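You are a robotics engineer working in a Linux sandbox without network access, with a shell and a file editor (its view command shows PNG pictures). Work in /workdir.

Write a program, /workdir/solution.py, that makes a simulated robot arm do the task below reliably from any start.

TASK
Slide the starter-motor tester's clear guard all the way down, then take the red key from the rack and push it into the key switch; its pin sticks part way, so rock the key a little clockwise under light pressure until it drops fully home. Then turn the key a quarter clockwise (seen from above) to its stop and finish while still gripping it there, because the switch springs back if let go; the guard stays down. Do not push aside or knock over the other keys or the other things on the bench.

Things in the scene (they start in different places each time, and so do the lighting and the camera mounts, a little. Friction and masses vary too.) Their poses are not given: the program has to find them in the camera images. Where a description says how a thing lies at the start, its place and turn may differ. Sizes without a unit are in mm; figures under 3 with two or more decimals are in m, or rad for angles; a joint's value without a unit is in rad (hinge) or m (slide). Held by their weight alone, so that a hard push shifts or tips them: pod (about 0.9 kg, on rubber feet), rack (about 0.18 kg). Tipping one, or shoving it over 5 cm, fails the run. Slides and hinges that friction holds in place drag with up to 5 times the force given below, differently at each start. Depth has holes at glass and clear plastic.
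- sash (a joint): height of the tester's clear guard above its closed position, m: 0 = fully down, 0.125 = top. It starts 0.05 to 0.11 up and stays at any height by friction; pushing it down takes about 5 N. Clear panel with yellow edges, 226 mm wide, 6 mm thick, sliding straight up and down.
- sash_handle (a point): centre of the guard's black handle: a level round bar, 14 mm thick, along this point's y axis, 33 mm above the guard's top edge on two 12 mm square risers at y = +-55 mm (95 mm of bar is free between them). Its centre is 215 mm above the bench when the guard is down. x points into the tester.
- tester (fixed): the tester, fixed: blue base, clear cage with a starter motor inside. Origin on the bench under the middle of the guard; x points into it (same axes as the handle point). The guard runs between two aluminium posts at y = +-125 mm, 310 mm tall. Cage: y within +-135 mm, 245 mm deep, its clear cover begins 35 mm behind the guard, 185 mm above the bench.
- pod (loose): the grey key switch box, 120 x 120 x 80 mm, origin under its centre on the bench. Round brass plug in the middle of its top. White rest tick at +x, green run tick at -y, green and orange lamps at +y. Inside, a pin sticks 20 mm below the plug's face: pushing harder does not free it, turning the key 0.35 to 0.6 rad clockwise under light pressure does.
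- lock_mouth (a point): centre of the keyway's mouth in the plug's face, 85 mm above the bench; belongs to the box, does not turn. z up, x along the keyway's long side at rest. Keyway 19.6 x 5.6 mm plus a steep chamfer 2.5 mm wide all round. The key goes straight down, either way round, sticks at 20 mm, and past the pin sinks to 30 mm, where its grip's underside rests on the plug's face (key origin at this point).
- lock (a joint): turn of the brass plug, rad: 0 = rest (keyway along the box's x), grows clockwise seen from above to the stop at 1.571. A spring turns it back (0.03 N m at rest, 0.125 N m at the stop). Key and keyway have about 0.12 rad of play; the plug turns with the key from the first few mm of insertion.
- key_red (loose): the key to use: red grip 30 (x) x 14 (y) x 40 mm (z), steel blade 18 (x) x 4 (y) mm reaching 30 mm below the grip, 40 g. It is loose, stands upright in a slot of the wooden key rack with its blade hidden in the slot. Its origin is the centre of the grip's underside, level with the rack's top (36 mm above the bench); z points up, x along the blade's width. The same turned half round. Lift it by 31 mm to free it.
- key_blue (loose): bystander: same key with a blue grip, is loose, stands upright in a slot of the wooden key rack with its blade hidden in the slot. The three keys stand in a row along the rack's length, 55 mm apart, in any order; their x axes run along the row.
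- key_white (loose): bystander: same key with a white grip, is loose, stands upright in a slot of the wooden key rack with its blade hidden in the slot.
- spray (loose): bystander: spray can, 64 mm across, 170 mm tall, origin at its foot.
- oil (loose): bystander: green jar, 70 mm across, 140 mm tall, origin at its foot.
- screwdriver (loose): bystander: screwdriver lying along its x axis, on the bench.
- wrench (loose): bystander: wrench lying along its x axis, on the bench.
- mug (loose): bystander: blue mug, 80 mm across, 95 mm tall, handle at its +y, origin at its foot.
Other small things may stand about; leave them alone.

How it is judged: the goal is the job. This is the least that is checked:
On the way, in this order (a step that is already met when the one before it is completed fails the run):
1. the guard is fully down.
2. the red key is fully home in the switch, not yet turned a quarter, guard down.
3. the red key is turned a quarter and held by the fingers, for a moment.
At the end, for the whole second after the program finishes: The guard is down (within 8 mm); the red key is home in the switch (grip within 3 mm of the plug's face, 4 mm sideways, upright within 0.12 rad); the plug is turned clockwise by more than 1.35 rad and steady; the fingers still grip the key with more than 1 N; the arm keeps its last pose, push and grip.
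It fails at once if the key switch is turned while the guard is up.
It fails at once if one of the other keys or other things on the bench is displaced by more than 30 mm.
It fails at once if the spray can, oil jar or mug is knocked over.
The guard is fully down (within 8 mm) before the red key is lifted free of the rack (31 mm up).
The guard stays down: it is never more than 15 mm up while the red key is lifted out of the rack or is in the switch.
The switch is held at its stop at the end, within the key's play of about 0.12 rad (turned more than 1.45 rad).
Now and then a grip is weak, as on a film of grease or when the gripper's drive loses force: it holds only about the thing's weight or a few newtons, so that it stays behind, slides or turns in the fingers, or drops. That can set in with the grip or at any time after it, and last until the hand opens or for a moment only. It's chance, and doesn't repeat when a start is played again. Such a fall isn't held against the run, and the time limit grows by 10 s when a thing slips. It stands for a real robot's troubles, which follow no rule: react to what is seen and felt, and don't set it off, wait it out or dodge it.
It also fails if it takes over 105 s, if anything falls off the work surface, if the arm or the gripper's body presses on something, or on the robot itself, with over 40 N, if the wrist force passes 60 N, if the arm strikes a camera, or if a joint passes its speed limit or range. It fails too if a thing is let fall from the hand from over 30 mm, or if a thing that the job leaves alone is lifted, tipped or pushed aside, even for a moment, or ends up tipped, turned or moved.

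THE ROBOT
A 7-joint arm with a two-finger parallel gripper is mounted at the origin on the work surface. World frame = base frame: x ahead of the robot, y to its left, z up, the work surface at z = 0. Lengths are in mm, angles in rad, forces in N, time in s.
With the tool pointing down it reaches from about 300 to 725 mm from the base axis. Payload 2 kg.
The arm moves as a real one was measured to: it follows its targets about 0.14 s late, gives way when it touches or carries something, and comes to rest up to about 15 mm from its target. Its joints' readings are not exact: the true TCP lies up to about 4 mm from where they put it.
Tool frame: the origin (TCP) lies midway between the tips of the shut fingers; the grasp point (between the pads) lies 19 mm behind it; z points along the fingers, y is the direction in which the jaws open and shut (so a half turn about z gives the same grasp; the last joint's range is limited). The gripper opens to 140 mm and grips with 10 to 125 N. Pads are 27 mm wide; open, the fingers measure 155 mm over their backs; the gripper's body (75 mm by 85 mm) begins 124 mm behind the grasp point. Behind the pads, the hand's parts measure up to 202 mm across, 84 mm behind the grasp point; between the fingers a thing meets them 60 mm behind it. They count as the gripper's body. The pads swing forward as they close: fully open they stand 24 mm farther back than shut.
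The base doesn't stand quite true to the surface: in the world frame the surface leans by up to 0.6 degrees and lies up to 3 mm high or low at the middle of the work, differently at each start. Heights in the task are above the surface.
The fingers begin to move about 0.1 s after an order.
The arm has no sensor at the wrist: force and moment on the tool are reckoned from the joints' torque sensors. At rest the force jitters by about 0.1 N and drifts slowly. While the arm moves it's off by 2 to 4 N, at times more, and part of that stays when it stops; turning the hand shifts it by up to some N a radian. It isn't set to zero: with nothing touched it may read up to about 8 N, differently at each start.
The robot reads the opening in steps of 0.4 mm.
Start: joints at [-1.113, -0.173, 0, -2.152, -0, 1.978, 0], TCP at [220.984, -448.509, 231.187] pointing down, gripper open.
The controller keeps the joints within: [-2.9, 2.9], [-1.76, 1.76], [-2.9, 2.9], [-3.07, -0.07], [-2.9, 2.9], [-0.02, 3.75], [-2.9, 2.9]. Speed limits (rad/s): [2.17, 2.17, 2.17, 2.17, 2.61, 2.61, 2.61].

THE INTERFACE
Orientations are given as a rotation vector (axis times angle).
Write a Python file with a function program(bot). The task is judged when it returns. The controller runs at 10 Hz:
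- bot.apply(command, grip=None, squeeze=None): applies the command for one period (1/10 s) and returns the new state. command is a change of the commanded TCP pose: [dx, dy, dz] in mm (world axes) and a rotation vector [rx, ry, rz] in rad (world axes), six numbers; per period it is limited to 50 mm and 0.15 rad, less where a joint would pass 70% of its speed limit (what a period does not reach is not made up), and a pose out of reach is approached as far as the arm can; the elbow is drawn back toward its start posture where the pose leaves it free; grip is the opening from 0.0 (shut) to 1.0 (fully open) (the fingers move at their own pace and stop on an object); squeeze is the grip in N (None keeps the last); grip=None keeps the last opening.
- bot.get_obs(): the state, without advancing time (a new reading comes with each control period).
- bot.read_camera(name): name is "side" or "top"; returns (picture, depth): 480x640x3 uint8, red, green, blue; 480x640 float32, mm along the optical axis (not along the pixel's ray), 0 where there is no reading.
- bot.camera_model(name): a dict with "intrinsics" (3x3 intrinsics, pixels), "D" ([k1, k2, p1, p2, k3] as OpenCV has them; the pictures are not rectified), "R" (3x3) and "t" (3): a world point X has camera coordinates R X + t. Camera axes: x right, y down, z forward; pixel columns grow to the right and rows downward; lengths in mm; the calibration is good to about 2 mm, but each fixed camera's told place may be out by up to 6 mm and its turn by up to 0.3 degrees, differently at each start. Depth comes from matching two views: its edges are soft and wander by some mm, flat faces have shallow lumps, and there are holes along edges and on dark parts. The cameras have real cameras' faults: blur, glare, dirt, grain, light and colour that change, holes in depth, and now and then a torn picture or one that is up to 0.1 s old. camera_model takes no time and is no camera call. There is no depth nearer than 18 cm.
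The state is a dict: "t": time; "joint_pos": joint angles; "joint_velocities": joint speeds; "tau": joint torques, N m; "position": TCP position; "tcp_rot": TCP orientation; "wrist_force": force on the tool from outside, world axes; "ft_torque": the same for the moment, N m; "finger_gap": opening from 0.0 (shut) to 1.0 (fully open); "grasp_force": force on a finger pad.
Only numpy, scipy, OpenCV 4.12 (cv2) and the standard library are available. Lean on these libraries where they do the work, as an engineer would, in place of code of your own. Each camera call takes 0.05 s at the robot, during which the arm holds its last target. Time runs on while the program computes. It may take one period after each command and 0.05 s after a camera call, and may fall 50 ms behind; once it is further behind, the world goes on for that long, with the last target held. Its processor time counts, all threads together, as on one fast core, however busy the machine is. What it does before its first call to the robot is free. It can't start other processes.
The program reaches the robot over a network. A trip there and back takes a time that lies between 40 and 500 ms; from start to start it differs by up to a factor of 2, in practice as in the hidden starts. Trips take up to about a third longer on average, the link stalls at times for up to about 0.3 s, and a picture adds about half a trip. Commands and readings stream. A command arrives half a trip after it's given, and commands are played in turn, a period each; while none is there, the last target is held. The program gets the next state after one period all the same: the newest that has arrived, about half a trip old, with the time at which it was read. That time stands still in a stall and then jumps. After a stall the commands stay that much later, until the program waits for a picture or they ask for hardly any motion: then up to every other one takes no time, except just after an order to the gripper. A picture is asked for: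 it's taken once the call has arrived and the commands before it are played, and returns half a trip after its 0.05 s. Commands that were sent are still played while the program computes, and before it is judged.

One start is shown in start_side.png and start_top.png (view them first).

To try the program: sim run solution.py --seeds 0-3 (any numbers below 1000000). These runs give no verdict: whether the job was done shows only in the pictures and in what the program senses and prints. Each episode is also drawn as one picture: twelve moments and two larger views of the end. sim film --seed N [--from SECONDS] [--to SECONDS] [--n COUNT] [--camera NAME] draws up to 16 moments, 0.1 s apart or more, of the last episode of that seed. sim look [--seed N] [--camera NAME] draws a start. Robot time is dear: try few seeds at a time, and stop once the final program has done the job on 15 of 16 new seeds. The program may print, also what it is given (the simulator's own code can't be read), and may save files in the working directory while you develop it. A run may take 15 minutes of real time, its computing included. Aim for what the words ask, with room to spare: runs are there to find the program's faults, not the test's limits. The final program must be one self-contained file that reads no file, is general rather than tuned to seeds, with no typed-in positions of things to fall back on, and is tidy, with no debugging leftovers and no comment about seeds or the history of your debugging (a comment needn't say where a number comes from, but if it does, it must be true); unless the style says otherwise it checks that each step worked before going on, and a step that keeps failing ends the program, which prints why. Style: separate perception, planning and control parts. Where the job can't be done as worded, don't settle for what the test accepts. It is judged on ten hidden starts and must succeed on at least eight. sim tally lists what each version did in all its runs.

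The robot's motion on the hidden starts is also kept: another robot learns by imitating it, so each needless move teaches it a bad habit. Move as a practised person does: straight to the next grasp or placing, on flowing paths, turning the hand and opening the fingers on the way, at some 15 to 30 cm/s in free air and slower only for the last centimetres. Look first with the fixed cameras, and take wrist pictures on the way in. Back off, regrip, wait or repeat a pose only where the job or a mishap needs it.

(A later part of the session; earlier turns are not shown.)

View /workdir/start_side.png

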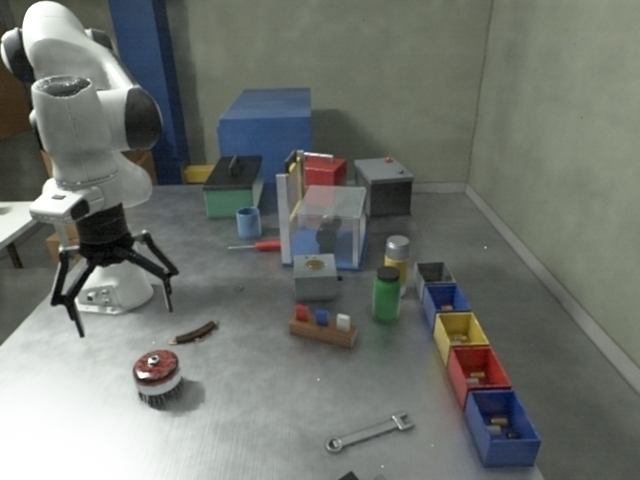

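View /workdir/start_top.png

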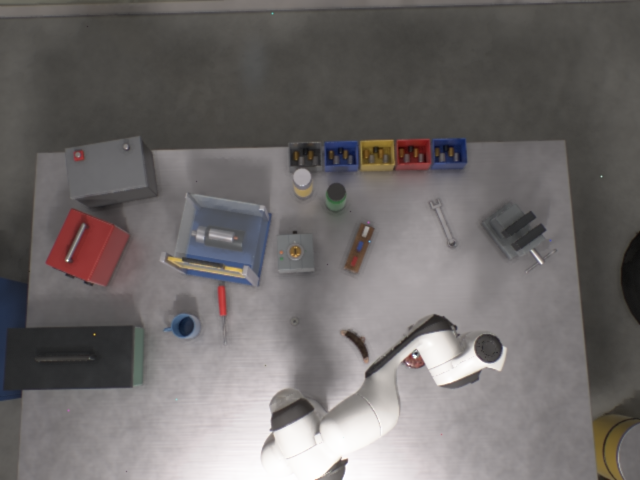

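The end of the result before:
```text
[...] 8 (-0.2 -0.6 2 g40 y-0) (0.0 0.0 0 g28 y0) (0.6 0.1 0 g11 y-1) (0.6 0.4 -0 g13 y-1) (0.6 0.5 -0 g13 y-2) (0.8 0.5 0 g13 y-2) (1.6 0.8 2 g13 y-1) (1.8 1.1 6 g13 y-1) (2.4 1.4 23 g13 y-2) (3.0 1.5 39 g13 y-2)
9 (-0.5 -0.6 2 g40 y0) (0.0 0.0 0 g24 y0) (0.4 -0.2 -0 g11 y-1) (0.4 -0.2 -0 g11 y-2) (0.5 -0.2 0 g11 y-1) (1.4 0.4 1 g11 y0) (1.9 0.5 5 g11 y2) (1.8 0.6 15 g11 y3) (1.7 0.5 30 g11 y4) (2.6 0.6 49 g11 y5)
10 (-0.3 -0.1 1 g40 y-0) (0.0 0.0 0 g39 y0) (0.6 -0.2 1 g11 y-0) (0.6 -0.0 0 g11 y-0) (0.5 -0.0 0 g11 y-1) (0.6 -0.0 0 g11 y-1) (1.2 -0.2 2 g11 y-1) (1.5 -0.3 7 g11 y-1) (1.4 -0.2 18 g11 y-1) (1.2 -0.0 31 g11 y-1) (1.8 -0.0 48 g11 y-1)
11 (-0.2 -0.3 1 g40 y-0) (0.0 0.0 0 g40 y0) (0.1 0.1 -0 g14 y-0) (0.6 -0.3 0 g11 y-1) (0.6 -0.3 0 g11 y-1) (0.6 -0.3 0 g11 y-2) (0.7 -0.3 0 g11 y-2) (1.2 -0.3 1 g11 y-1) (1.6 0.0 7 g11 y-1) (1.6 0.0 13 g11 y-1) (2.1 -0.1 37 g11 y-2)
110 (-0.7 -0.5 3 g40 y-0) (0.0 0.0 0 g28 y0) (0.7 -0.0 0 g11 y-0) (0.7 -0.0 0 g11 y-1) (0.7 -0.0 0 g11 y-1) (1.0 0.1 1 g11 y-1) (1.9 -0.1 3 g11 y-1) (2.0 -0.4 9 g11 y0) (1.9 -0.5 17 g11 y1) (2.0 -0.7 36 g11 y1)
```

```bash
cd /workdir && cat > ed.py <<'E'
s=open('ctl.py').read()
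def rep(a,b):
    global s
    assert s.count(a)==1,a
    s=s.replace(a,b)
def between(a,b,new):
    global s
    i=s.index(a); j=s.index(b,i); s=s[:i]+new+s[j:]
rep('''STOP_TURN =''','''REGRIP_HEIGHT = 22.0        # fingertips above the plug; suits a key on the pin and one that is home
PIN_TURN = 0.35             # turn at which the blade clears the pin; once home, it cannot turn back further
STOP_TURN =''')
between('''        print(f"Done: blade''','''
    def look(''','''        print(f"Done: the key sank {self.depth - PIN_DEPTH:.1f} mm in the last rocking; the hand is turned "
              f"{self.rest_yaw - self.arm.hand.yaw:.2f} rad and grips with {self.arm.state['grasp_force']:.0f} N.")
''')
between('    def work_switch','    def insert_key','''    def work_switch(self):
        """Seat the key and turn it to the stop, gripping it afresh in the switch if it slips.

        After a slip beyond the pin the key may be home already. It then counts as seated if it
        bears a firm push, well clear of the pin, without sinking any more.
        """
        arm, inside, maybe_home = self.arm, False, False
        for _ in range(ATTEMPTS + 1):
            inside = inside or self.insert_key()
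            if arm.empty:
                self.take_fallen_key()
                inside = True
            if inside and self.rock_key(maybe_home) and self.turn_to_stop():
                if (PIN_DEPTH if maybe_home else BLADE) - 2.5 < self.depth < BLADE + 2.5:
                    return
            print("The key has slipped or is not home; trying again.")
            if self.rest_yaw - arm.aim[5] > PIN_TURN - 0.1 and (not arm.firm or self.depth > PIN_DEPTH + 2):
                maybe_home = True
            inside = inside or key_in_keyway(self.look(), self.before, arm.hand, self.mouth)
            if inside:
                self.regrip()
            else:
                self.take_depth_as(0)
                self.back_off()
        raise TaskError("the key cannot be seated and turned")

''')
between('    def rock_key','    def turn_to_stop','''    def rock_key(self, maybe_home):
        """Rock clockwise under a light push until the key drops past the pin. Returns whether it is down."""
        arm = self.arm
        swings = [(PIN_TURN, 0.8, LIGHT_PUSH), (0.72, 0.25, LIGHT_PUSH)]
        if not maybe_home:
            swings += [(PIN_TURN + 0.05, 0.4, LIGHT_PUSH + 6), (0.72, 0.25, LIGHT_PUSH + 6)]
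        for angle, speed, push in swings:
            while abs(self.rest_yaw - angle - arm.aim[5]) > 1e-6:
                if not arm.firm:
                    return False
                if self.depth > BLADE - 4:
                    return True
                arm.turn(self.rest_yaw - angle, speed)
                arm.sink(self.height_for(BLADE + 15), 35, push)
                arm.step()
        return maybe_home

''')
rep('arm.sink(self.height_for(BLADE + 14), 30)','arm.sink(self.height_for(BLADE + 14), 30, LIGHT_PUSH)')
between('    def turn_back','    def take_fallen_key','')
rep('''        self.take_depth_as(PIN_DEPTH)
        self.regrip()
''','''        self.regrip()
''')
between('    def regrip','''        if not arm.close_on_key():
            raise''','''    def regrip(self):
        """Let the key spring back in the switch and take it again, reckoning that it stands on the pin."""
        arm, key = self.arm, self.mouth + (BLADE - PIN_DEPTH) * UP
        yaw = max(arm.aim[5], self.rest_yaw - PIN_TURN)
        for _ in range(3):
            arm.sink(-np.inf, SLOW, lead=0)
            arm.step()
        arm.open(OPEN_GAP)
        grasp = np.r_[arm.aim[:2], self.mouth[2] + REGRIP_HEIGHT]
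        arm.travel([grasp + 8 * UP, grasp] if arm.hand.xyz[2] < grasp[2] - 3 else [grasp], SLOW / 2, yaw)
        for _ in range(15):
            miss = arm.steer(key[:2], yaw, tool=12 * UP)
            arm.step()
            if np.linalg.norm(miss) < 2 and abs(arm.hand.yaw - yaw) < 0.1:
                break
''')
open('ctl.py','w').write(s)
s=open('perc.py').read()
rep('def key_depth(','def key_in_keyway(')
rep('''"""Tell whether the gripped key stands on the plug's face, on the pin or at home: the blade's depth."""''','''"""Tell whether the gripped key is in the keyway or stands on the plug's face."""''')
rep('key=unexplained)','key=unexplained) > 0')
open('perc.py','w').write(s)
E
python ed.py && cat perc.py ctl.py > solution.py && python -c "import solution" && awk 'length>120' solution.py
# fault: the grip stays loose from just before the blade clears the pin; the key stays on the pin and springs to rest
cat > f_skew.py <<'E'

_on={'v':False}
def _fault(s,c,grip,squeeze):
    if grip is not None: _on['v']=False
    j=s.job
    if not _on.get('n') and j.held is not None and j.depth>15 and j.rest_yaw-j.arm.aim[5]>0.05: _on['v']=_on['n']=True
    if _on['v']: return c,30./140,squeeze
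    return c,grip,squeeze
_f=Arm.firm.fget
_t=[None]
Arm.firm=property(lambda a: (_on['v'] and _on.setdefault('y',a.aim[5])-a.aim[5]<0.3) or _f(a))
E
./go.sh 110 f_turn.py; python show.py 110 21.5 40 | cut -c1-165; ./go.sh 9 f_skew.py; python show.py 9 20.5 40 | cut -c1-165
```

```text
seed 110: ran (31.23 s, 1.52 s of it while the program computed)
  peaks (forces smoothed over 0.04 s; joint_speed as a share of its limit): {'wrist_N': 24.26, 'joint_speed': 0.49}
  printed:
    The guard is down: it stopped +6 mm from its nominal height.
    The key has slipped or is not home; trying again.
    Done: the key sank 0.5 mm in the last rocking; the hand is turned 1.70 rad and grips with 61 N.
seed 110 drawn, picture: /workdir/pics/film_55_110.png
1 run
176 21.54 aim [514.0  97.5  94.0] -0.290 err [ -1.6   0.1  13.7  19.5  -4.8 103.5] trim [0.8 1.2 2.1] F [-2.3  4.1  3.1] 0.05 0.39 g 11.5 60
177 21.63 aim [514.0  97.5  90.5] -0.315 err [ -1.6   0.1  13.6  19.7  -4.3 101.3] trim [0.8 1.2 2.1] F [-5.0  3.2  3.1] -0.31 0.06 g 11.5 61
178 21.74 aim [514.0  97.5  89.5] -0.370 err [ -1.3   0.1  14.3  19.7  -4.7 128.0] trim [0.8 1.2 2.1] F [-5.7  0.7  9.9] -0.13 0.26 g 11.5 61
179 21.81 aim [514.0  97.5  89.5] -0.455 err [ -1.3   0.1  14.3  19.7  -4.7 196.5] trim [0.8 1.2 2.1] F [-6.7  0.8  8.7] -0.21 0.15 g 11.5 61
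180 21.95 aim [514.0  97.5  89.5] -0.565 err [ -1.3   0.1  14.3  19.7  -4.7 270.9] trim [0.8 1.2 2.1] F [-5.8  1.7  9.5] -0.08 0.35 g 11.5 61
181 22.03 aim [514.0  97.5  89.5] -0.675 err [ -1.3   0.1  14.3  19.7  -4.7 349.3] trim [0.8 1.2 2.1] F [-5.7  1.8 10.0] -0.07 0.37 g 11.5 61
182 22.13 aim [514.0  97.5  89.5] -0.785 err [ -1.3   0.1  14.3  19.6  -4.7 400.2] trim [0.8 1.2 2.1] F [-4.2  0.7  7.2] 0.08 0.51 g 11.5 61
183 22.24 aim [514.0  97.5  89.4] -0.895 err [ -1.3  -0.0  14.3  19.6  -4.7 417.7] trim [0.8 1.2 2.1] F [-4.7  1.3  9.5] 0.06 0.42 g 11.5 61
184 22.35 aim [514.0  97.5  89.4] -1.005 err [ -1.3  -0.1  14.3  19.6  -4.7 418.1] trim [0.8 1.2 2.1] F [-4.4 -0.9  9.4] 0.11 0.45 g 11.5 61
185 22.44 aim [514.0  97.5  89.4] -1.115 err [ -1.2  -0.1  13.6  19.6  -5.3 430.2] trim [0.8 1.2 2.1] F [-2.3 -1.2  4.6] -0.06 0.26 g 14.9 3
186 22.53 aim [514.0  97.5  99.4] -1.115 err [ -1.0  -0.1   2.9  19.4  -6.0 331.0] trim [0.8 1.2 2.1] F [-4.0  0.1  8.1] -0.09 0.26 g 14.9 4
187 22.64 aim [514.0  97.5 102.3] -1.115 err [ -1.0  -0.2  -0.0  19.4  -6.0 212.8] trim [0.8 1.2 2.1] F [-5.0 -1.5  8.6] -0.06 0.25 g 14.9 5
188 22.74 aim [514.0  97.5 102.3] -1.115 err [ -1.0  -0.3  -0.0  19.3  -6.0 105.0] trim [0.8 1.2 2.1] F [-6.5 -1.1  8.0] -0.25 -0.13 g 14.9 5
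189 22.82 aim [514.0  97.5 102.3] -1.115 err [-1.0 -0.3  0.0 19.1 -5.9 53.2] trim [0.8 1.2 2.1] F [-5.7 -3.5  8.3] -0.03 0.17 g 14.9 5
190 22.93 aim [514.0  97.5 102.3] -1.115 err [-1.1 -0.4  0.1 19.1 -5.7 21.3] trim [0.8 1.2 2.1] F [-5.4 -3.1  5.0] -0.04 0.27 g 14.9 4
191 23.05 aim [514.0  97.5 102.3] -1.115 err [-1.1 -0.4  0.1 19.1 -5.7  9.3] trim [0.8 1.2 2.1] F [-6.0 -3.3  6.5] -0.08 0.29 g 14.9 4
192 23.12 aim [514.0  97.5 102.3] -1.115 err [-1.1 -0.4  0.1 19.1 -5.7  6.6] trim [0.8 1.2 2.1] F [-2.0 -2.7  0.2] -0.12 0.30 g 19.1 0
193 23.22 aim [514.0  97.5 102.3] -1.115 err [-1.2  0.1  0.1 19.1 -5.7  2.8] trim [0.8 1.2 2.1] F [-2.5 -2.3  0.7] -0.12 0.28 g 39.7 0
194 23.32 aim [514.0  97.5 102.9] -1.071 err [ -1.3   0.7  -0.5  19.1  -5.7 -41.8] trim [0.8 1.2 2.1] F [-1.8 -2.0  1.5] -0.07 0.33 g 40.1 0
195 23.45 aim [514.0  97.5 104.8] -0.958 err [  -1.4    1.1   -2.4   19.1   -5.7 -155.5] trim [0.8 1.2 2.1] F [-1.7 -1.5  1.5] -0.06 0.31 g 40.1 0
196 23.53 aim [514.0  97.5 107.3] -0.828 err [  -1.4    1.0   -5.0   19.1   -5.7 -285.7] trim [0.8 1.2 2.1] F [-1.8 -1.6  2.0] -0.09 0.12 g 40.1 0
197 23.61 aim [514.0  97.5 109.3] -0.698 err [  -1.4    1.2   -7.0   19.1   -5.7 -415.1] trim [0.8 1.2 2.1] F [-1.0 -0.7  1.3] -0.10 -0.54 g 40.1 0
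198 23.69 aim [514.0  97.5 110.0] -0.568 err [  -1.6    1.9   -7.6   19.1   -5.7 -520.5] trim [0.8 1.2 2.1] F [-3.1 -0.8 -0.3] -0.31 -0.84 g 40.1 0
199 23.84 aim [514.0  97.5 109.3] -0.438 err [  -1.7    3.1   -6.8   19.2   -5.9 -518.1] trim [0.8 1.2 2.1] F [-2.8 -1.6 -0.8] -0.25 -0.65 g 40.1 0
200 23.94 aim [514.0  97.5 107.9] -0.308 err [  -0.9    3.3   -4.8   19.2   -7.4 -530.6] trim [0.8 1.2 2.1] F [-1.0  0.3 -0.0] -0.15 -0.49 g 40.1 0
201 24.02 aim [514.0  97.5 107.1] -0.190 err [   0.1    3.4   -3.2   18.8   -9.3 -545.1] trim [0.8 1.2 2.1] F [-1.6  2.3 -0.7] -0.27 -0.59 g 40.1 0
202 24.14 aim [514.0  97.5 107.0] -0.190 err [   1.0    3.4   -2.4   17.6  -11.1 -395.9] trim [0.8 1.2 2.1] F [-1.7  0.5 -1.3] -0.25 -0.55 g 40.1 0
203 24.24 aim [512.0  98.3 107.0] -0.190 err [   3.0    2.6   -2.4   16.5  -11.4 -266.9] trim [ 0.3 -0.5  2.1] F [-1.9  0.6 -2.1] -0.25 -0.56 g 40.1 0
204 24.30 aim [511.4  98.5 107.0] -0.190 err [   3.6    2.5   -2.4   16.1  -11.4 -193.4] trim [ 0.1 -1.4  2.1] F [-0.9  2.0 -0.2] -0.07 -0.38 g 40.1 0
205 24.44 aim [511.3  98.6 107.0] -0.190 err [  3.8   2.5  -2.4  15.9 -11.5 -74.1] trim [-0.1 -1.9  2.1] F [-0.4  2.8  0.8] 0.07 -0.13 g 40.1 0
206 24.55 aim [511.2  98.6 107.0] -0.190 err [  3.8   2.3  -2.4  14.8 -11.7 -48.0] trim [-0.1 -2.1  2.1] F [-1.1  4.2 -0.2] 0.02 -0.30 g 40.1 0
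207 24.64 aim [511.2  98.6 107.0] -0.190 err [  3.9   2.2  -2.4  14.0 -11.8 -42.0] trim [-0.1 -2.2  2.1] F [-1.2  3.9  0.3] -0.00 -0.36 g 40.1 0
208 24.74 aim [511.2  98.6 107.0] -0.190 err [  3.9   1.9  -2.4  13.6 -11.9 -41.6] trim [-0.2 -2.2  2.1] F [-1.2  3.3  0.4] -0.04 -0.34 g 40.1 0
209 24.84 aim [511.2  98.6 107.0] -0.190 err [  4.0   1.6  -2.4  13.5 -11.9 -42.3] trim [-1.5 -2.5  2.1] F [-1.7  3.9  1.1] -0.08 -0.34 g 40.1 0
210 24.89 aim [511.2  98.6 107.0] -0.190 err [  4.0   1.4  -2.4  13.5 -11.9 -42.6] trim [-2.6 -2.7  2.1] F [-1.0  3.3  1.1] -0.02 -0.35 g 40.1 0
211 25.02 aim [511.2  98.6 107.0] -0.190 err [  4.1   1.1  -2.4  13.2 -12.0 -41.9] trim [-3.3 -3.0  2.1] F [-2.0  2.8  0.8] -0.15 -0.54 g 40.1 0
212 25.12 aim [511.2  98.6 107.0] -0.190 err [  4.0   1.1  -2.4  13.2 -11.8 -38.5] trim [-3.7 -3.1  2.1] F [-2.0  3.0  0.7] -0.13 -0.50 g 40.1 0
213 25.24 aim [511.2  98.6 107.0] -0.190 err [  3.8   1.2  -2.5  13.1 -11.2 -33.8] trim [-3.9 -3.2  2.1] F [-0.4  3.9 -0.4] 0.09 -0.27 g 40.1 0
214 25.34 aim [511.2  98.6 107.0] -0.190 err [  3.6   1.1  -2.6  13.0 -10.8 -29.5] trim [-4.0 -3.3  2.1] F [ 0.0  3.6 -0.3] 0.15 -0.24 g 40.1 0
215 25.44 aim [511.2  98.6 107.0] -0.190 err [  3.4   1.0  -2.7  12.9 -10.3 -25.8] trim [-4.5 -3.4  2.1] F [-1.9  3.8  0.3] -0.10 -0.46 g 40.1 0
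216 25.53 aim [511.2  98.6 107.0] -0.190 err [  3.2   0.8  -3.0  12.8  -9.8 -22.9] trim [-5.2 -3.6  2.1] F [-1.4  3.7  0.6] -0.03 -0.42 g 40.1 0
217 25.64 aim [511.2  98.6 107.0] -0.190 err [  3.0   0.7  -3.2  12.7  -9.4 -20.1] trim [-5.8 -3.7  2.1] F [-0.9  3.7  0.3] 0.04 -0.34 g 40.1 0
218 25.73 aim [511.2  98.6 107.0] -0.190 err [  2.8   0.6  -3.3  12.6  -9.1 -18.2] trim [-5.8 -3.7  2.1] F [-0.8  3.3 -0.4] 0.02 -0.35 g 40.1 0
219 25.82 aim [511.2  98.6 107.0] -0.190 err [  2.5   0.6  -3.5  12.5  -8.6 -16.2] trim [-5.8 -3.7  2.1] F [-0.5  3.9 -1.3] 0.07 -0.30 g 40.1 0
220 25.94 aim [511.2  98.6 107.0] -0.190 err [  2.0   0.4  -3.9  12.3  -7.6 -14.0] trim [-5.8 -3.7  2.1] F [-1.6  3.0 -0.4] -0.07 -0.45 g 40.1 0
221 26.02 aim [511.2  98.6 107.0] -0.190 err [  1.7   0.4  -4.2  12.2  -7.1 -13.2] trim [-5.8 -3.7  2.1] F [-2.8  3.2 -0.1] -0.20 -0.57 g 35.9 0
222 26.13 aim [511.2  98.6 107.0] -0.190 err [  1.5   0.4  -4.4  12.1  -6.7 -12.6] trim [-5.8 -3.7  2.1] F [-3.4  3.7  0.0] -0.25 -0.62 g 19.1 0
223 26.23 aim [511.2  98.6 107.0] -0.190 err [  1.6  -0.3  -4.2  10.5  -7.1 -11.4] trim [-5.8 -3.7  2.1] F [-6.7  3.5  5.9] -0.49 -0.62 g 11.5 58
224 26.35 aim [511.2  98.6 107.0] -0.190 err [  1.3  -0.4  -3.9  10.3  -7.0 -11.2] trim [-5.8 -3.7  2.1] F [-2.9  5.4 -0.4] -0.30 -0.61 g 11.5 59
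225 26.43 aim [511.2  98.6 107.0] -0.190 err [  1.3  -0.4  -3.9  10.3  -7.0 -11.2] trim [-5.8 -3.7  2.1] F [-2.2  5.4 -0.6] -0.22 -0.54 g 11.5 59
226 26.54 aim [511.2  98.6 103.5] -0.215 err [ 1.3 -0.4 -0.4 10.3 -7.0 13.8] trim [-5.8 -3.7  2.1] F [-2.4  5.4 -0.4] -0.28 -0.57 g 11.5 59
227 26.63 aim [511.2  98.6 100.0] -0.240 err [ 1.3 -0.4  3.1 10.3 -7.0 38.8] trim [-5.8 -3.7  2.1] F [-2.4  5.2 -0.5] -0.29 -0.58 g 11.5 59
228 26.69 aim [511.2  98.6  96.5] -0.265 err [ 1.3 -0.4  6.6 10.3 -7.0 63.8] trim [-5.8 -3.7  2.1] F [-2.4  5.1 -0.4] -0.26 -0.56 g 11.5 59
229 26.81 aim [511.2  98.6  93.0] -0.290 err [ 1.3 -0.5 10.1 10.3 -7.0 88.6] trim [-5.8 -3.7  2.1] F [-2.5  6.0 -0.3] -0.27 -0.00 g 11.5 59
230 26.94 aim [511.2  98.6  89.5] -0.315 err [  1.3  -0.5  13.4  10.3  -7.2 105.1] trim [-5.8 -3.7  2.1] F [-2.4  4.8  3.0] -0.16 0.27 g 11.5 60
231 27.04 aim [511.2  98.6  86.0] -0.340 err [  1.4  -0.5  16.8  10.4  -7.6 112.5] trim [-5.8 -3.7  2.1] F [-1.6  4.9  4.6] 0.07 0.48 g 11.5 60
232 27.10 aim [511.2  98.6  84.8] -0.365 err [  1.4  -0.5  17.9  10.4  -7.7 125.2] trim [-5.8 -3.7  2.1] F [-2.6  5.0  6.3] 0.04 0.43 g 11.5 60
233 27.25 aim [511.2  98.6  84.7] -0.390 err [  1.4  -0.5  17.9  10.5  -8.1 115.6] trim [-5.8 -3.7  2.1] F [-3.4  3.2 10.8] 0.05 0.44 g 11.5 61
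234 27.34 aim [511.2  98.6  84.6] -0.415 err [  1.4  -0.6  18.0  10.6  -8.6 118.4] trim [-5.8 -3.7  2.1] F [-4.5  3.3 12.3] -0.01 0.38 g 11.5 61
235 27.43 aim [511.2  98.6  84.6] -0.440 err [  1.4  -0.6  18.0  10.7  -9.4 120.9] trim [-5.8 -3.7  2.1] F [-2.8  2.2 13.8] 0.17 0.54 g 11.5 61
236 27.53 aim [511.2  98.6  84.6] -0.465 err [  1.4  -0.6  18.0  10.8 -10.1 121.1] trim [-5.8 -3.7  2.1] F [-4.5  4.5 12.9] 0.02 0.38 g 11.5 61
237 27.57 aim [511.2  98.6  84.6] -0.490 err [  1.4  -0.6  18.0  10.8 -10.3 137.8] trim [-5.8 -3.7  2.1] F [-4.4  3.9 12.0] 0.02 0.40 g 11.5 61
238 27.57 aim [511.2  98.6  84.6] -0.515 err [  1.4  -0.6  18.0  10.8 -10.3 162.8] trim [-5.8 -3.7  2.1] F [-4.4  3.9 12.0] 0.02 0.40 g 11.5 61
239 27.85 aim [511.2  98.6  84.6] -0.540 err [  1.4  -0.7  18.0  10.9 -10.6 117.9] trim [-5.8 -3.7  2.1] F [-3.6  1.6 12.5] 0.04 0.36 g 11.5 61
240 27.94 aim [511.2  98.6  84.6] -0.560 err [  1.4  -0.7  18.0  10.9 -10.5 125.4] trim [-5.8 -3.7  2.1] F [-1.5  1.2 12.6] 0.30 0.66 g 11.5 61
241 28.03 aim [511.2  98.6  84.6] -0.615 err [  1.4  -0.7  18.0  10.9 -10.6 171.1] trim [-5.8 -3.7  2.1] F [-3.6  1.0 12.9] 0.05 0.47 g 11.5 61
242 28.15 aim [511.2  98.6  84.6] -0.700 err [  1.4  -0.8  18.0  10.9 -10.5 234.2] trim [-5.8 -3.7  2.1] F [-4.5  0.2 13.1] -0.09 0.30 g 11.5 61
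243 28.25 aim [511.2  98.6  84.6] -0.810 err [  1.4  -0.8  18.0  10.9 -10.5 321.4] trim [-5.8 -3.7  2.1] F [-4.6  0.8 12.7] -0.09 0.29 g 11.5 61
244 28.31 aim [511.2  98.6  84.6] -0.920 err [  1.4  -0.8  18.0  10.8 -10.5 417.8] trim [-5.8 -3.7  2.1] F [-3.3  1.3 12.3] 0.07 0.44 g 11.5 61
245 28.43 aim [511.2  98.6  84.6] -1.030 err [  1.4  -0.8  18.0  10.8 -10.6 498.1] trim [-5.8 -3.7  2.1] F [-2.2  1.9 12.4] 0.23 0.66 g 11.5 61
246 28.55 aim [511.2  98.6  84.6] -1.140 err [  1.4  -0.9  18.0  10.8 -10.6 546.7] trim [-5.8 -3.7  2.1] F [-4.5  0.4 12.3] -0.03 0.36 g 11.5 61
247 28.65 aim [511.2  98.6  84.6] -1.250 err [  1.4  -1.0  18.0  10.8 -10.5 578.6] trim [-5.8 -3.7  2.1] F [-5.5  0.1 13.2] -0.16 0.24 g 11.5 61
248 28.74 aim [511.2  98.6  84.6] -1.360 err [  1.3  -1.0  18.0  10.8 -10.5 599.7] trim [-5.8 -3.7  2.1] F [-4.4  0.0 12.9] -0.02 0.31 g 11.5 61
249 28.84 aim [511.2  98.6  84.6] -1.452 err [  1.3  -1.1  18.0  10.8 -10.5 587.3] trim [-5.8 -3.7  2.1] F [-5.7 -2.3 15.3] -0.09 0.25 g 11.5 61
250 28.94 aim [511.2  98.6  84.6] -1.512 err [  1.2  -1.2  18.0  10.8 -10.5 539.5] trim [-5.8 -3.7  2.1] F [-5.5 -0.7 12.2] -0.12 0.21 g 11.5 61
251 29.04 aim [511.2  98.6  84.6] -1.551 err [  1.1  -1.3  18.0  10.7 -10.4 469.5] trim [-5.8 -3.7  2.1] F [-6.4 -2.4 13.3] -0.06 0.23 g 11.5 61
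252 29.13 aim [511.2  98.6  84.6] -1.576 err [  1.1  -1.4  18.0  10.7 -10.4 394.5] trim [-5.8 -3.7  2.1] F [-5.9 -2.6 13.5] 0.03 0.37 g 11.5 61
253 29.25 aim [511.2  98.6  84.6] -1.581 err [  1.0  -1.5  18.0  10.7 -10.3 275.1] trim [-5.8 -3.7  2.1] F [-6.9 -2.3 13.8] -0.03 0.28 g 11.5 61
254 29.34 aim [511.2  98.6  84.6] -1.581 err [  0.9  -1.5  18.0  10.7 -10.3 192.1] trim [-5.8 -3.7  2.1] F [-6.5 -3.4 13.4] 0.13 0.40 g 11.5 61
255 29.43 aim [511.2  98.6  84.6] -1.581 err [  0.8  -1.6  18.0  10.7 -10.3 133.6] trim [-5.8 -3.7  2.1] F [-8.4 -2.1 13.0] -0.13 0.18 g 11.5 61
256 29.53 aim [511.2  98.6  84.6] -1.581 err [  0.8  -1.6  18.0  10.7 -10.2  79.3] trim [-5.8 -3.7  2.1] F [-6.7 -2.5 13.0] 0.11 0.43 g 11.5 61
257 29.65 aim [511.2  98.6  84.6] -1.581 err [  0.8  -1.6  18.0  10.7 -10.2  44.7] trim [-5.8 -3.7  2.1] F [-7.9 -0.6 14.8] -0.11 0.22 g 11.5 61
seed 9: ran (56.12 s, 2.37 s of it while the program computed)
  peaks (forces smoothed over 0.04 s; joint_speed as a share of its limit): {'wrist_N': 20.0, 'joint_speed': 0.43}
  printed:
    The guard is down: it stopped -1 mm from its nominal height.
    The key has slipped or is not home; trying again.
    The blade has missed the keyway; trying again.
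    The blade has missed the keyway; trying again.
    The blade has missed the keyway; trying again.
    The blade has missed the keyway; trying again.
    The blade has missed the keyway; trying again.
    The blade has missed the keyway; trying again.
    The blade has missed the keyway; trying again.
    Stopped: the blade does not find the keyway.
seed 9 drawn, picture: /workdir/pics/film_56_9.png
1 run
171 20.52 aim [476.0  47.7 102.8] 0.327 err [-0.1  1.3 10.0 18.3 -8.5 -3.9] trim [ 1.0 -0.3  0.6] F [-4.1 -0.1 -2.4] 0.17 0.39 g 30.2 0
172 20.63 aim [476.0  47.7 100.6] 0.327 err [-0.1  0.8  9.9 18.7 -8.5 -5.2] trim [ 1.0 -0.1  0.6] F [-2.0  2.9 -2.0] -0.18 0.00 g 30.2 0
173 20.74 aim [476.0  47.7  98.4] 0.327 err [-0.0  0.6  9.7 19.2 -8.5 -5.9] trim [0.9 0.0 0.6] F [-2.6  1.6 -2.9] -0.04 0.15 g 30.2 0
174 20.82 aim [476.0  47.6  96.2] 0.327 err [ 0.0  0.6 10.1 19.5 -8.5 -6.0] trim [ 0.8 -0.2  0.6] F [-3.3  1.0 -0.8] 0.03 0.26 g 30.2 0
175 20.86 aim [476.0  47.6  94.0] 0.327 err [ 0.1  0.7 11.6 19.6 -8.5 -5.9] trim [ 0.8 -0.5  0.6] F [-2.5  1.9 -0.3] -0.08 0.13 g 30.2 0
176 21.02 aim [476.0  47.6  91.8] 0.327 err [ 0.1  1.2 10.3 20.1 -8.4 -5.3] trim [ 0.8 -0.8  0.6] F [-3.2  2.1 -2.8] -0.05 0.13 g 30.2 0
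177 21.14 aim [476.0  47.6  89.6] 0.327 err [-0.0  1.3  9.9 20.4 -8.1 -5.2] trim [ 0.9 -1.1  0.6] F [-3.9  2.7 -3.8] -0.10 0.10 g 30.2 0
178 21.23 aim [476.0  47.6  87.4] 0.327 err [-0.0  1.3 10.6 20.5 -8.0 -5.5] trim [ 0.9 -1.2  0.6] F [-4.1  2.9 -3.7] -0.09 0.06 g 30.2 0
179 21.33 aim [476.0  47.6  85.2] 0.327 err [ 0.0  1.1 10.8 20.8 -8.3 -6.1] trim [ 0.9 -1.2  0.6] F [-3.2  2.8 -1.6] -0.13 -0.01 g 30.2 0
180 21.43 aim [476.0  47.6  83.0] 0.327 err [ 0.1  0.9 11.2 21.0 -8.4 -6.6] trim [ 0.9 -1.2  0.6] F [-3.3  3.2 -2.0] -0.17 -0.07 g 30.2 0
181 21.54 aim [476.0  47.6  80.8] 0.327 err [ 0.1  0.6 10.8 21.3 -8.5 -7.3] trim [ 0.9 -1.2  0.6] F [-4.2  4.0 -3.8] -0.20 -0.10 g 30.2 0
182 21.62 aim [476.0  47.6  77.8] 0.327 err [ 0.1  0.6 12.0 21.4 -8.4 -7.5] trim [ 0.9 -1.2  0.6] F [-3.4  2.7 -3.0] -0.10 -0.03 g 30.2 0
183 21.74 aim [476.0  47.6  74.8] 0.327 err [ 0.1  0.7 12.3 21.7 -8.3 -7.6] trim [ 0.9 -1.2  0.6] F [-4.5  2.6 -3.0] -0.07 0.01 g 30.2 0
184 21.82 aim [476.0  47.6  71.8] 0.327 err [ 0.1  0.7 13.7 21.8 -8.3 -7.5] trim [ 0.9 -1.2  0.6] F [-3.7  3.6 -2.5] -0.17 -0.11 g 30.2 0
185 21.91 aim [476.0  47.6  68.8] 0.327 err [ 0.3  0.7 15.6 21.5 -8.8 -7.1] trim [ 0.9 -1.2  0.6] F [-7.0  3.1  4.6] -0.16 -0.03 g 30.2 4
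< truncated lines 121-170 >
... [  0.7   0.2 -27.7  11.9  -3.5   5.9] trim [ 1.3 -1.4  1.1] F [-3.9  2.3 -2.7] -0.08 0.27 g 30.2 0
234 27.70 aim [475.3  47.6 113.2] 0.327 err [  2.3   0.8 -22.2  10.1  -0.4   9.0] trim [ 1.3 -1.4  1.1] F [-2.1  2.5 -3.2] -0.14 0.27 g 30.2 0
235 27.77 aim [475.0  47.5 110.4] 0.327 err [  3.6   1.1 -15.0   8.9   0.7  10.4] trim [ 1.3 -1.4  1.1] F [-1.3  1.6 -3.0] -0.07 0.31 g 30.2 0
236 27.91 aim [474.7  47.4 107.9] 0.327 err [ 5.4  1.3 -3.8  6.4 -0.3 11.3] trim [ 1.3 -1.4  1.1] F [-3.6  2.8 -1.9] -0.10 0.27 g 30.2 0
237 27.98 aim [474.5  47.3 106.6] 0.327 err [ 5.7  1.3 -0.4  5.3 -1.4 11.3] trim [ 1.3 -1.4  1.1] F [-4.4  1.4 -1.8] 0.05 0.43 g 30.2 0
238 28.11 aim [474.5  47.3 106.2] 0.327 err [ 5.6  1.1  0.4  3.1 -1.6 11.4] trim [ 1.3 -1.4  1.1] F [-5.7  2.1 -3.0] 0.05 0.41 g 30.2 0
239 28.22 aim [474.5  47.3 106.2] 0.327 err [ 5.6  1.1  0.4  2.2 -1.6 11.3] trim [ 1.3 -1.4  1.1] F [-4.7  2.0 -2.8] 0.01 0.38 g 30.2 0
PIC
240 28.85 aim [476.1  49.6 104.0] 0.331 err [ 3.7 -2.2  2.2  1.7 -0.6  7.9] trim [-3.8 -2.3  1.1] F [-3.9  2.6 -2.1] -0.08 0.29 g 30.2 0
241 28.94 aim [475.0  50.2 101.8] 0.328 err [ 4.8 -2.8  4.4  1.7 -0.6 10.3] trim [-3.8 -2.3  1.1] F [-4.0  2.7 -2.2] -0.05 0.30 g 30.2 0
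242 29.05 aim [474.7  50.4  99.6] 0.328 err [ 4.5 -2.8  6.1  1.6  0.5  8.4] trim [-3.7 -2.3  1.1] F [-2.7  2.3 -2.2] -0.10 0.30 g 30.2 0
243 29.13 aim [474.6  50.5  97.4] 0.327 err [ 2.7 -2.2  6.9  1.3  3.8  4.8] trim [-3.4 -2.5  1.1] F [-1.6  1.7 -2.9] -0.09 0.28 g 30.2 0
244 29.25 aim [474.6  50.5  95.2] 0.327 err [-0.5 -1.1  6.6  0.7  9.3  1.9] trim [-2.3 -2.9  1.1] F [-4.1  2.7 -1.1] -0.07 0.31 g 30.2 0
245 29.34 aim [474.5  50.5  93.0] 0.327 err [-1.9 -0.6  7.3  0.4 10.9  0.8] trim [-0.3 -3.6  1.1] F [-3.7  2.7 -2.4] -0.07 0.29 g 30.2 0
246 29.44 aim [474.5  50.5  90.8] 0.327 err [-2.5 -0.5  8.1  0.4 10.4  0.5] trim [-0.3 -3.2  1.1] F [-3.8  2.1 -2.6] -0.04 0.35 g 30.2 0
247 29.55 aim [474.5  50.5  88.6] 0.327 err [-2.7 -0.6  9.2  0.3  8.8  0.7] trim [-0.5 -2.6  1.1] F [-3.9  0.4 -1.6] 0.11 0.46 g 30.2 0
248 29.62 aim [474.5  50.5  86.4] 0.327 err [-2.3 -0.8 10.6  0.2  7.5  0.7] trim [-0.7 -2.2  1.1] F [-2.5 -0.3 -0.9] 0.12 0.44 g 30.2 0
249 29.75 aim [474.5  50.5  84.2] 0.327 err [-1.6 -0.8 10.9  0.2  6.4  0.6] trim [-0.9 -2.0  1.1] F [-4.6  3.0 -0.9] -0.08 0.26 g 30.2 0
250 29.84 aim [474.5  50.5  82.0] 0.327 err [-1.4 -0.8 11.0  0.3  6.4  0.6] trim [-0.8 -2.0  1.1] F [-5.1  2.3 -2.1] -0.01 0.35 g 30.2 0
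251 29.93 aim [474.5  50.5  79.8] 0.327 err [-1.4 -0.7 11.0  0.3  6.7  0.7] trim [ 0.2 -2.4  1.1] F [-4.8  0.6 -0.8] 0.11 0.52 g 30.2 0
252 30.02 aim [474.5  50.5  77.6] 0.327 err [-1.5 -0.6 10.9  0.4  7.1  0.7] trim [ 0.6 -2.4  1.1] F [-2.5  3.1 -3.1] -0.17 0.21 g 30.2 0
253 30.14 aim [474.5  50.5  75.4] 0.327 err [-1.5 -0.5 10.4  0.3  7.2  0.8] trim [ 0.8 -2.2  1.1] F [-4.9  1.4 -2.4] 0.06 0.45 g 30.2 0
254 30.25 aim [474.5  50.5  73.2] 0.327 err [-1.2 -0.6 10.9 -0.1  7.0  0.8] trim [ 0.8 -2.0  1.1] F [-6.8  3.9  7.2] -0.25 0.13 g 30.2 4
255 30.33 aim [474.5  50.5  71.0] 0.327 err [-1.2 -0.5 13.1 -0.3  6.9  0.1] trim [ 0.6 -1.7  1.1] F [-6.1  3.4  5.5] -0.21 0.15 g 30.2 4
256 30.45 aim [474.5  50.5  68.8] 0.327 err [-1.2 -0.5 15.3 -0.4  6.9 -0.4] trim [ 0.5 -1.6  1.1] F [-6.5  3.3  5.6] -0.23 0.17 g 30.2 4
257 30.54 aim [474.5  50.5  66.6] 0.327 err [-1.2 -0.5 17.5 -0.6  6.8 -0.6] trim [ 0.9 -1.7  1.1] F [-6.1  3.0  5.3] -0.21 0.19 g 30.2 4
258 30.62 aim [474.5  50.5  66.2] 0.327 err [-1.2 -0.5 17.9 -0.9  6.7 -0.8] trim [ 1.4 -1.8  1.1] F [-6.3  2.9  6.5] -0.20 0.16 g 30.2 4
259 30.74 aim [474.5  50.5  66.1] 0.327 err [-1.2 -0.5 17.9 -1.4  6.4 -1.1] trim [ 1.7 -1.8  1.1] F [-7.7  2.6  9.1] -0.17 0.21 g 30.2 5
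260 30.85 aim [474.5  50.5  66.0] 0.327 err [-1.2 -0.5 18.0 -1.6  6.3 -1.3] trim [ 1.8 -1.6  1.1] F [-7.3  3.1  9.9] -0.25 0.13 g 30.2 6
261 30.94 aim [474.5  50.5  67.3] 0.327 err [-1.2 -0.5 16.7 -1.6  6.2 -1.3] trim [ 1.8 -1.6  1.1] F [-7.4  3.1  9.9] -0.23 0.14 g 30.2 6
262 31.05 aim [474.5  50.5  71.0] 0.327 err [-1.1 -0.5 13.0 -1.6  6.2 -1.3] trim [ 1.8 -1.6  1.1] F [-7.5  3.2  9.9] -0.25 0.15 g 30.2 6
263 31.15 aim [474.5  50.5  77.3] 0.327 err [-1.1 -0.5  6.7 -1.6  6.2 -1.2] trim [ 1.8 -1.6  1.1] F [-7.6  3.0 10.0] -0.24 0.16 g 30.2 6
264 31.24 aim [474.5  50.5  86.0] 0.327 err [-1.1 -0.5 -2.0 -1.6  6.2 -1.2] trim [ 1.8 -1.6  1.1] F [-7.6  3.2  9.8] -0.24 0.12 g 30.2 6
265 31.35 aim [474.5  50.5  96.0] 0.327 err [ -1.1  -0.5 -12.0  -1.7   6.2  -1.2] trim [ 1.8 -1.6  1.1] F [-7.8  3.1  9.9] -0.25 0.12 g 30.2 6
266 31.44 aim [474.5  50.4 104.5] 0.327 err [ -1.1  -0.4 -20.3  -1.6   6.0  -1.1] trim [ 1.8 -1.6  1.1] F [-7.8  3.1  7.0] -0.21 0.14 g 30.2 4
267 31.55 aim [474.5  50.0 109.5] 0.327 err [ -1.1   0.0 -25.0  -1.7   6.5  -1.0] trim [ 1.8 -1.6  1.1] F [-5.6  2.6 -0.8] -0.06 0.25 g 30.2 0
268 31.65 aim [474.5  49.4 110.8] 0.327 err [  0.7   1.0 -24.5  -1.5   4.4  -0.6] trim [ 1.8 -1.6  1.1] F [-4.2  3.4 -3.3] -0.14 0.18 g 30.2 0
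269 31.75 aim [474.5  48.7 108.9] 0.327 err [  2.4   2.1 -18.0  -1.5   4.9  -0.3] trim [ 1.8 -1.6  1.1] F [-4.0  1.7 -3.1] 0.02 0.32 g 30.2 0
270 31.84 aim [474.5  48.0 105.8] 0.327 err [ 3.9  2.9 -9.4 -1.5  4.4 -0.5] trim [ 1.8 -1.6  1.1] F [-3.4  2.0 -3.0] -0.03 0.26 g 30.2 0
271 31.93 aim [474.5  47.5 103.7] 0.327 err [ 4.9  3.1 -2.8 -1.4  2.3 -1.1] trim [ 1.8 -1.6  1.1] F [-3.0  3.6 -3.6] -0.18 0.08 g 30.2 0
272 32.05 aim [474.5  47.3 102.8] 0.327 err [ 5.4  2.7  0.2 -1.1  0.0 -2.3] trim [ 1.8 -1.6  1.1] F [-1.8  2.4 -3.4] -0.13 0.08 g 30.2 0
273 32.14 aim [474.5  47.3 102.7] 0.327 err [ 5.4  2.2  0.3 -1.2  0.2 -3.3] trim [ 1.8 -1.6  1.1] F [-1.6  2.7 -4.3] -0.17 0.03 g 30.2 0
274 32.25 aim [474.5  47.3 102.7] 0.327 err [ 5.4  1.7  0.3 -1.3  0.2 -4.2] trim [ 1.8 -1.6  1.1] F [-3.3  2.9 -4.0] -0.12 0.06 g 30.2 0
PIC
275 32.85 aim [477.4  46.0 100.6] 0.326 err [ 2.1  2.9  2.2 -1.4  0.6 -3.4] trim [-3.4 -2.9  0.9] F [-3.1  2.8 -3.4] -0.13 0.07 g 30.2 0
276 32.95 aim [476.8  45.2  98.4] 0.327 err [ 2.8  3.8  4.4 -1.4  0.6 -4.4] trim [-3.4 -2.9  0.9] F [-3.1  2.8 -3.4] -0.12 0.06 g 30.2 0
277 33.05 aim [476.6  44.9  96.2] 0.327 err [ 2.4  3.5  6.1 -2.0  1.7 -5.0] trim [-3.4 -2.8  0.9] F [-2.1  1.8 -2.1] -0.06 -0.01 g 30.2 0
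278 33.15 aim [476.5  44.8  94.0] 0.327 err [ 0.7  2.2  6.9 -3.0  5.0 -6.5] trim [-3.1 -2.6  0.9] F [-2.9  0.6 -3.1] 0.05 0.03 g 30.2 0
279 33.24 aim [476.5  44.8  91.8] 0.327 err [-1.1  1.0  7.5 -3.7  8.5 -7.8] trim [-2.1 -1.7  0.9] F [-2.5  1.2 -4.9] -0.02 -0.07 g 30.2 0
280 33.35 aim [476.5  44.8  89.6] 0.327 err [-2.4  0.4  8.1 -4.0  9.9 -8.6] trim [-0.7 -0.7  0.9] F [-3.7  2.8 -4.6] -0.09 -0.16 g 30.2 0
281 33.45 aim [476.4  44.8  87.4] 0.327 err [-2.9  0.3  9.0 -4.0  9.3 -8.6] trim [-0.4 -1.3  0.9] F [-3.7  1.8 -3.5] -0.01 -0.06 g 30.2 0
282 33.55 aim [476.4  44.8  85.2] 0.327 err [-3.0  0.3 10.0 -3.9  8.0 -8.6] trim [-0.3 -2.0  0.9] F [-2.3  1.6 -1.8] -0.06 -0.08 g 30.2 0
283 33.65 aim [476.5  44.8  83.0] 0.327 err [-2.4  0.4 10.8 -3.8  7.0 -8.4] trim [-0.3 -2.5  0.9] F [-3.2  3.0 -1.2] -0.12 -0.18 g 30.2 0
284 33.72 aim [476.5  44.8  80.8] 0.327 err [-2.0  0.4 11.7 -3.8  6.6 -8.3] trim [-0.5 -2.7  0.9] F [-3.5  2.9 -1.9] -0.12 -0.19 g 30.2 0
285 33.82 aim [476.5  44.8  80.6] 0.327 err [-1.4  0.4  9.7 -4.0  6.7 -8.1] trim [-0.3 -2.4  0.9] F [-3.0  1.2 -1.8] 0.01 -0.08 g 30.2 0
286 33.94 aim [476.5  44.8  78.4] 0.327 err [-1.2  0.4  8.7 -4.3  7.1 -7.8] trim [ 0.2 -1.8  0.9] F [-4.1  1.6 -1.3] 0.02 -0.10 g 30.2 0
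287 34.03 aim [476.5  44.8  76.2] 0.327 err [-1.2  0.3  8.7 -4.5  7.5 -7.6] trim [ 0.5 -1.7  0.9] F [-5.8  1.4 -3.4] 0.12 -0.03 g 30.2 0
288 34.15 aim [476.5  44.8  74.0] 0.327 err [-1.1  0.3 10.0 -4.6  7.6 -7.5] trim [ 0.7 -2.0  0.9] F [-5.3  0.3  3.0] 0.15 -0.04 g 30.2 3
289 34.25 aim [476.5  44.8  71.8] 0.327 err [-1.1  0.3 12.2 -4.6  7.6 -7.5] trim [ 0.8 -2.4  0.9] F [-5.3  0.6  2.6] 0.10 -0.07 g 30.2 3
290 34.35 aim [476.5  44.8  69.6] 0.327 err [-1.1  0.3 14.4 -4.6  7.6 -7.5] trim [ 0.7 -2.7  0.9] F [-5.1  0.3  2.6] 0.12 -0.07 g 30.2 3
291 34.42 aim [476.5  44.8  67.4] 0.327 err [-1.1  0.3 16.6 -4.5  7.6 -7.5] trim [ 0.8 -2.7  0.9] F [-5.5  0.5  2.7] 0.11 -0.10 g 30.2 3
292 34.53 aim [476.5  44.8  66.0] 0.327 err [-1.1  0.3 17.9 -4.5  7.3 -7.5] trim [ 1.1 -2.4  0.9] F [-5.8  0.9  4.4] 0.06 -0.17 g 30.2 4
293 34.66 aim [476.5  44.8  65.9] 0.327 err [-1.1  0.3 17.9 -4.5  7.0 -7.5] trim [ 1.3 -2.2  0.9] F [-6.4  1.6  6.5] 0.03 -0.26 g 30.2 5
294 34.74 aim [476.5  44.8  65.8] 0.327 err [-1.0  0.3 18.0 -4.5  6.8 -7.5] trim [ 1.6 -2.3  0.9] F [-6.5  1.4  7.5] 0.03 -0.26 g 30.2 6
295 34.85 aim [476.5  44.8  65.7] 0.327 err [-1.0  0.3 18.0 -4.5  6.7 -7.5] trim [ 1.7 -2.5  0.9] F [-6.5  1.4  7.7] 0.01 -0.27 g 30.2 6
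296 34.92 aim [476.5  44.8  67.0] 0.327 err [-1.0  0.3 16.7 -4.5  6.7 -7.5] trim [ 1.7 -2.5  0.9] F [-6.3  1.3  7.8] 0.02 -0.28 g 30.2 6
297 35.02 aim [476.5  44.8  70.7] 0.327 err [-1.0  0.3 13.0 -4.5  6.7 -7.5] trim [ 1.7 -2.5  0.9] F [-6.2  1.2  7.7] 0.01 -0.31 g 30.2 6
298 35.14 aim [476.5  44.8  77.0] 0.327 err [-1.0  0.3  6.7 -4.5  6.7 -7.5] trim [ 1.7 -2.5  0.9] F [-6.4  1.2  7.6] 0.03 -0.29 g 30.2 6
299 35.25 aim [476.5  44.8  85.7] 0.327 err [-1.0  0.3 -2.0 -4.5  6.7 -7.5] trim [ 1.7 -2.5  0.9] F [-6.4  1.2  7.7] 0.04 -0.32 g 30.2 6
300 35.33 aim [476.5  44.8  95.7] 0.327 err [ -1.0   0.3 -12.0  -4.5   6.7  -7.5] trim [ 1.7 -2.5  0.9] F [-6.5  1.2  7.6] 0.03 -0.31 g 30.2 6
301 35.42 aim [476.4  44.9 104.2] 0.327 err [ -0.9   0.2 -20.4  -4.4   6.4  -7.5] trim [ 1.7 -2.5  0.9] F [-6.2  0.9  4.6] 0.05 -0.32 g 30.2 4
302 35.55 aim [476.2  45.1 109.4] 0.327 err [ -0.6  -0.1 -25.1  -4.6   6.6  -7.4] trim [ 1.7 -2.5  0.9] F [-3.8  0.9 -2.7] 0.03 -0.31 g 30.2 1
303 35.64 aim [475.8  45.6 110.8] 0.327 err [  1.2  -0.4 -25.1  -4.6   4.6  -7.2] trim [ 1.7 -2.5  0.9] F [-3.2  1.8 -3.3] -0.04 -0.40 g 30.2 0
304 35.74 aim [475.4  46.2 108.9] 0.327 err [  3.3  -0.9 -19.1  -4.7   4.8  -7.2] trim [ 1.7 -2.5  0.9] F [-4.1  1.5 -3.6] 0.04 -0.30 g 30.2 0
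305 35.82 aim [474.9  46.8 105.9] 0.327 err [  4.8  -1.3 -11.6  -4.7   4.4  -7.2] trim [ 1.7 -2.5  0.9] F [-3.9  0.8 -3.0] 0.10 -0.25 g 30.2 0
306 35.95 aim [474.7  47.1 103.8] 0.327 err [ 6.3 -1.6 -2.6 -4.5  1.3 -7.2] trim [ 1.7 -2.5  0.9] F [-4.4  3.5 -1.8] -0.13 -0.44 g 30.2 0
307 36.02 aim [474.5  47.3 102.8] 0.327 err [ 6.6 -1.7 -0.0 -4.4 -0.4 -7.2] trim [ 1.7 -2.5  0.9] F [-3.6  2.1 -3.4] -0.05 -0.35 g 30.2 0
308 36.15 aim [474.5  47.3 102.7] 0.327 err [ 6.6 -1.6  0.3 -4.4 -0.6 -6.8] trim [ 1.7 -2.5  0.9] F [-2.5  2.4 -3.2] -0.12 -0.41 g 30.2 0
309 36.22 aim [474.5  47.3 102.7] 0.327 err [ 6.5 -1.4  0.2 -4.4 -0.5 -6.4] trim [ 1.7 -2.5  0.9] F [-2.1  2.7 -3.2] -0.14 -0.43 g 30.2 0
PIC
310 36.92 aim [478.8  47.8  99.8] 0.326 err [ 1.1 -1.8  2.2 -4.6  1.5 -3.8] trim [-3.7 -1.5  1.6] F [-4.3  2.5 -1.5] -0.05 -0.30 g 30.2 0
311 37.02 aim [478.5  48.3  97.6] 0.327 err [ 1.4 -2.4  4.4 -4.6  1.5 -4.9] trim [-3.7 -1.5  1.6] F [-4.2  2.6 -1.4] -0.05 -0.34 g 30.2 0
312 37.12 aim [478.4  48.5  95.4] 0.327 err [ 1.1 -2.3  6.3 -4.7  2.2 -4.7] trim [-3.7 -1.5  1.6] F [-4.3  2.7 -0.7] -0.09 -0.37 g 30.2 0
313 37.23 aim [478.4  48.6  93.2] 0.327 err [-0.2 -1.7  7.6 -4.9  4.4 -3.2] trim [-3.5 -1.6  1.6] F [-4.4  1.2 -2.5] 0.08 -0.16 g 30.2 0
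314 37.32 aim [478.4  48.6  91.0] 0.327 err [-1.7 -1.1  8.6 -5.2  7.0 -1.6] trim [-2.7 -2.0  1.6] F [-3.5  3.5 -1.6] -0.18 -0.42 g 30.2 0
315 37.40 aim [478.3  48.6  88.8] 0.327 err [-2.7 -0.8  9.7 -5.3  8.1 -0.7] trim [-1.6 -2.5  1.6] F [-1.9  2.9 -2.3] -0.17 -0.42 g 30.2 0
316 37.52 aim [478.3  48.6  86.6] 0.327 err [-3.5 -0.7 10.2 -5.3  7.6 -0.4] trim [-1.0 -2.0  1.6] F [-2.1  2.6 -2.3] -0.15 -0.39 g 30.2 0
317 37.62 aim [478.3  48.6  84.4] 0.327 err [-3.5 -0.7 10.8 -5.1  6.6 -0.4] trim [-0.5 -1.5  1.6] F [-2.2  2.7 -3.9] -0.15 -0.42 g 30.2 0
318 37.73 aim [478.3  48.6  82.2] 0.327 err [-3.1 -0.6 11.1 -5.0  6.0 -0.4] trim [-0.3 -1.2  1.6] F [-3.3  4.1 -3.3] -0.25 -0.50 g 30.2 0
319 37.83 aim [478.3  48.6  80.6] 0.327 err [-2.4 -0.6 10.6 -5.0  5.9 -0.4] trim [-0.3 -1.1  1.6] F [-2.4  1.3 -2.5] -0.03 -0.28 g 30.2 0
320 37.92 aim [478.3  48.6  80.6] 0.327 err [-1.8 -0.5  8.2 -4.9  6.1 -0.4] trim [-0.3 -1.3  1.6] F [-2.3  1.2 -2.8] -0.01 -0.26 g 30.2 0
321 38.02 aim [478.3  48.6  78.4] 0.327 err [-1.3 -0.4  8.0 -4.9  6.5 -0.4] trim [-0.1 -1.7  1.6] F [-2.9  2.4 -2.2] -0.10 -0.33 g 30.2 0
322 38.12 aim [478.3  48.6  76.2] 0.327 err [-1.1 -0.4  8.2 -4.9  7.2 -0.4] trim [ 0.1 -1.6  1.6] F [-3.1  2.1 -2.1] -0.07 -0.32 g 30.2 0
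323 38.21 aim [478.3  48.6  74.0] 0.327 err [-1.0 -0.4 10.1 -5.0  7.2 -0.3] trim [ 0.3 -1.4  1.6] F [-5.2  2.0  2.0] -0.07 -0.29 g 30.2 3
324 38.33 aim [478.3  48.6  71.8] 0.327 err [-1.0 -0.4 12.3 -5.0  7.2 -0.3] trim [ 0.5 -1.1  1.6] F [-4.8  2.2  1.6] -0.11 -0.33 g 30.2 2
325 38.42 aim [478.3  48.6  69.6] 0.327 err [-1.0 -0.4 14.5 -5.0  7.2 -0.3] trim [ 0.6 -0.9  1.6] F [-5.2  2.0  1.6] -0.08 -0.30 g 30.2 2
326 38.52 aim [478.3  48.6  67.4] 0.327 err [-1.0 -0.4 16.6 -5.0  7.0 -0.3] trim [ 0.7 -0.9  1.6] F [-5.5  1.6  3.0] -0.10 -0.28 g 30.2 3
327 38.59 aim [478.3  48.6  66.0] 0.327 err [-1.0 -0.4 18.0 -5.0  6.9 -0.2] trim [ 0.8 -1.1  1.6] F [-5.6  1.7  3.9] -0.09 -0.28 g 30.2 4
328 38.73 aim [478.3  48.6  66.0] 0.327 err [-1.0 -0.5 17.9 -5.1  6.5 -0.1] trim [ 1.0 -1.1  1.6] F [-6.5  1.7  6.1] -0.11 -0.28 g 30.2 5
329 38.82 aim [478.3  48.6  65.9] 0.327 err [-0.9 -0.5 17.9 -5.1  6.4 -0.1] trim [ 1.1 -1.0  1.6] F [-7.1  1.7  7.5] -0.11 -0.28 g 30.2 5
330 38.92 aim [478.3  48.6  67.1] 0.327 err [-0.9 -0.5 16.7 -5.2  6.3 -0.0] trim [ 1.1 -1.0  1.6] F [-7.0  2.0  7.9] -0.15 -0.31 g 30.2 6
331 39.02 aim [478.3  48.6  70.9] 0.327 err [-0.9 -0.5 12.9 -5.2  6.3 -0.0] trim [ 1.1 -1.0  1.6] F [-6.9  2.0  7.9] -0.16 -0.32 g 30.2 6
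332 39.11 aim [478.3  48.6  77.1] 0.327 err [-0.9 -0.5  6.7 -5.2  6.3 -0.0] trim [ 1.1 -1.0  1.6] F [-6.9  2.0  8.0] -0.14 -0.33 g 30.2 6
333 39.22 aim [478.3  48.6  85.9] 0.327 err [-0.9 -0.5 -2.1 -5.2  6.3 -0.0] trim [ 1.1 -1.0  1.6] F [-6.9  1.9  8.0] -0.15 -0.32 g 30.2 6
334 39.29 aim [478.3  48.6  95.9] 0.327 err [ -0.9  -0.5 -12.1  -5.2   6.3  -0.0] trim [ 1.1 -1.0  1.6] F [-6.8  1.9  8.0] -0.16 -0.34 g 30.2 6
335 39.42 aim [478.2  48.5 104.4] 0.327 err [ -0.7  -0.4 -20.4  -5.1   5.9   0.0] trim [ 1.1 -1.0  1.6] F [-7.0  2.5  4.2] -0.15 -0.36 g 30.2 4
336 39.52 aim [477.8  48.4 109.5] 0.327 err [ -0.4  -0.2 -25.1  -5.1   6.0   0.1] trim [ 1.1 -1.0  1.6] F [-5.2  2.8 -1.9] -0.11 -0.38 g 30.2 0
337 39.62 aim [477.1  48.2 110.9] 0.327 err [  1.9   0.2 -24.8  -4.9   3.9   0.1] trim [ 1.1 -1.0  1.6] F [-2.9  1.3 -3.4] 0.00 -0.31 g 30.2 0
338 39.72 aim [476.2  47.9 109.0] 0.327 err [  4.2   0.6 -18.8  -5.0   3.9   0.1] trim [ 1.1 -1.0  1.6] F [-3.3  3.2 -2.8] -0.14 -0.45 g 30.2 0
339 39.81 aim [475.3  47.6 106.0] 0.327 err [  6.2   1.0 -10.0  -5.0   2.9   0.1] trim [ 1.1 -1.0  1.6] F [-4.5  0.5 -2.9] 0.14 -0.19 g 30.2 0
340 39.92 aim [474.8  47.4 103.8] 0.327 err [ 7.3  1.2 -1.9 -4.8 -0.4  0.0] trim [ 1.1 -1.0  1.6] F [-4.2  2.7 -2.6] -0.08 -0.39 g 30.2 0
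```

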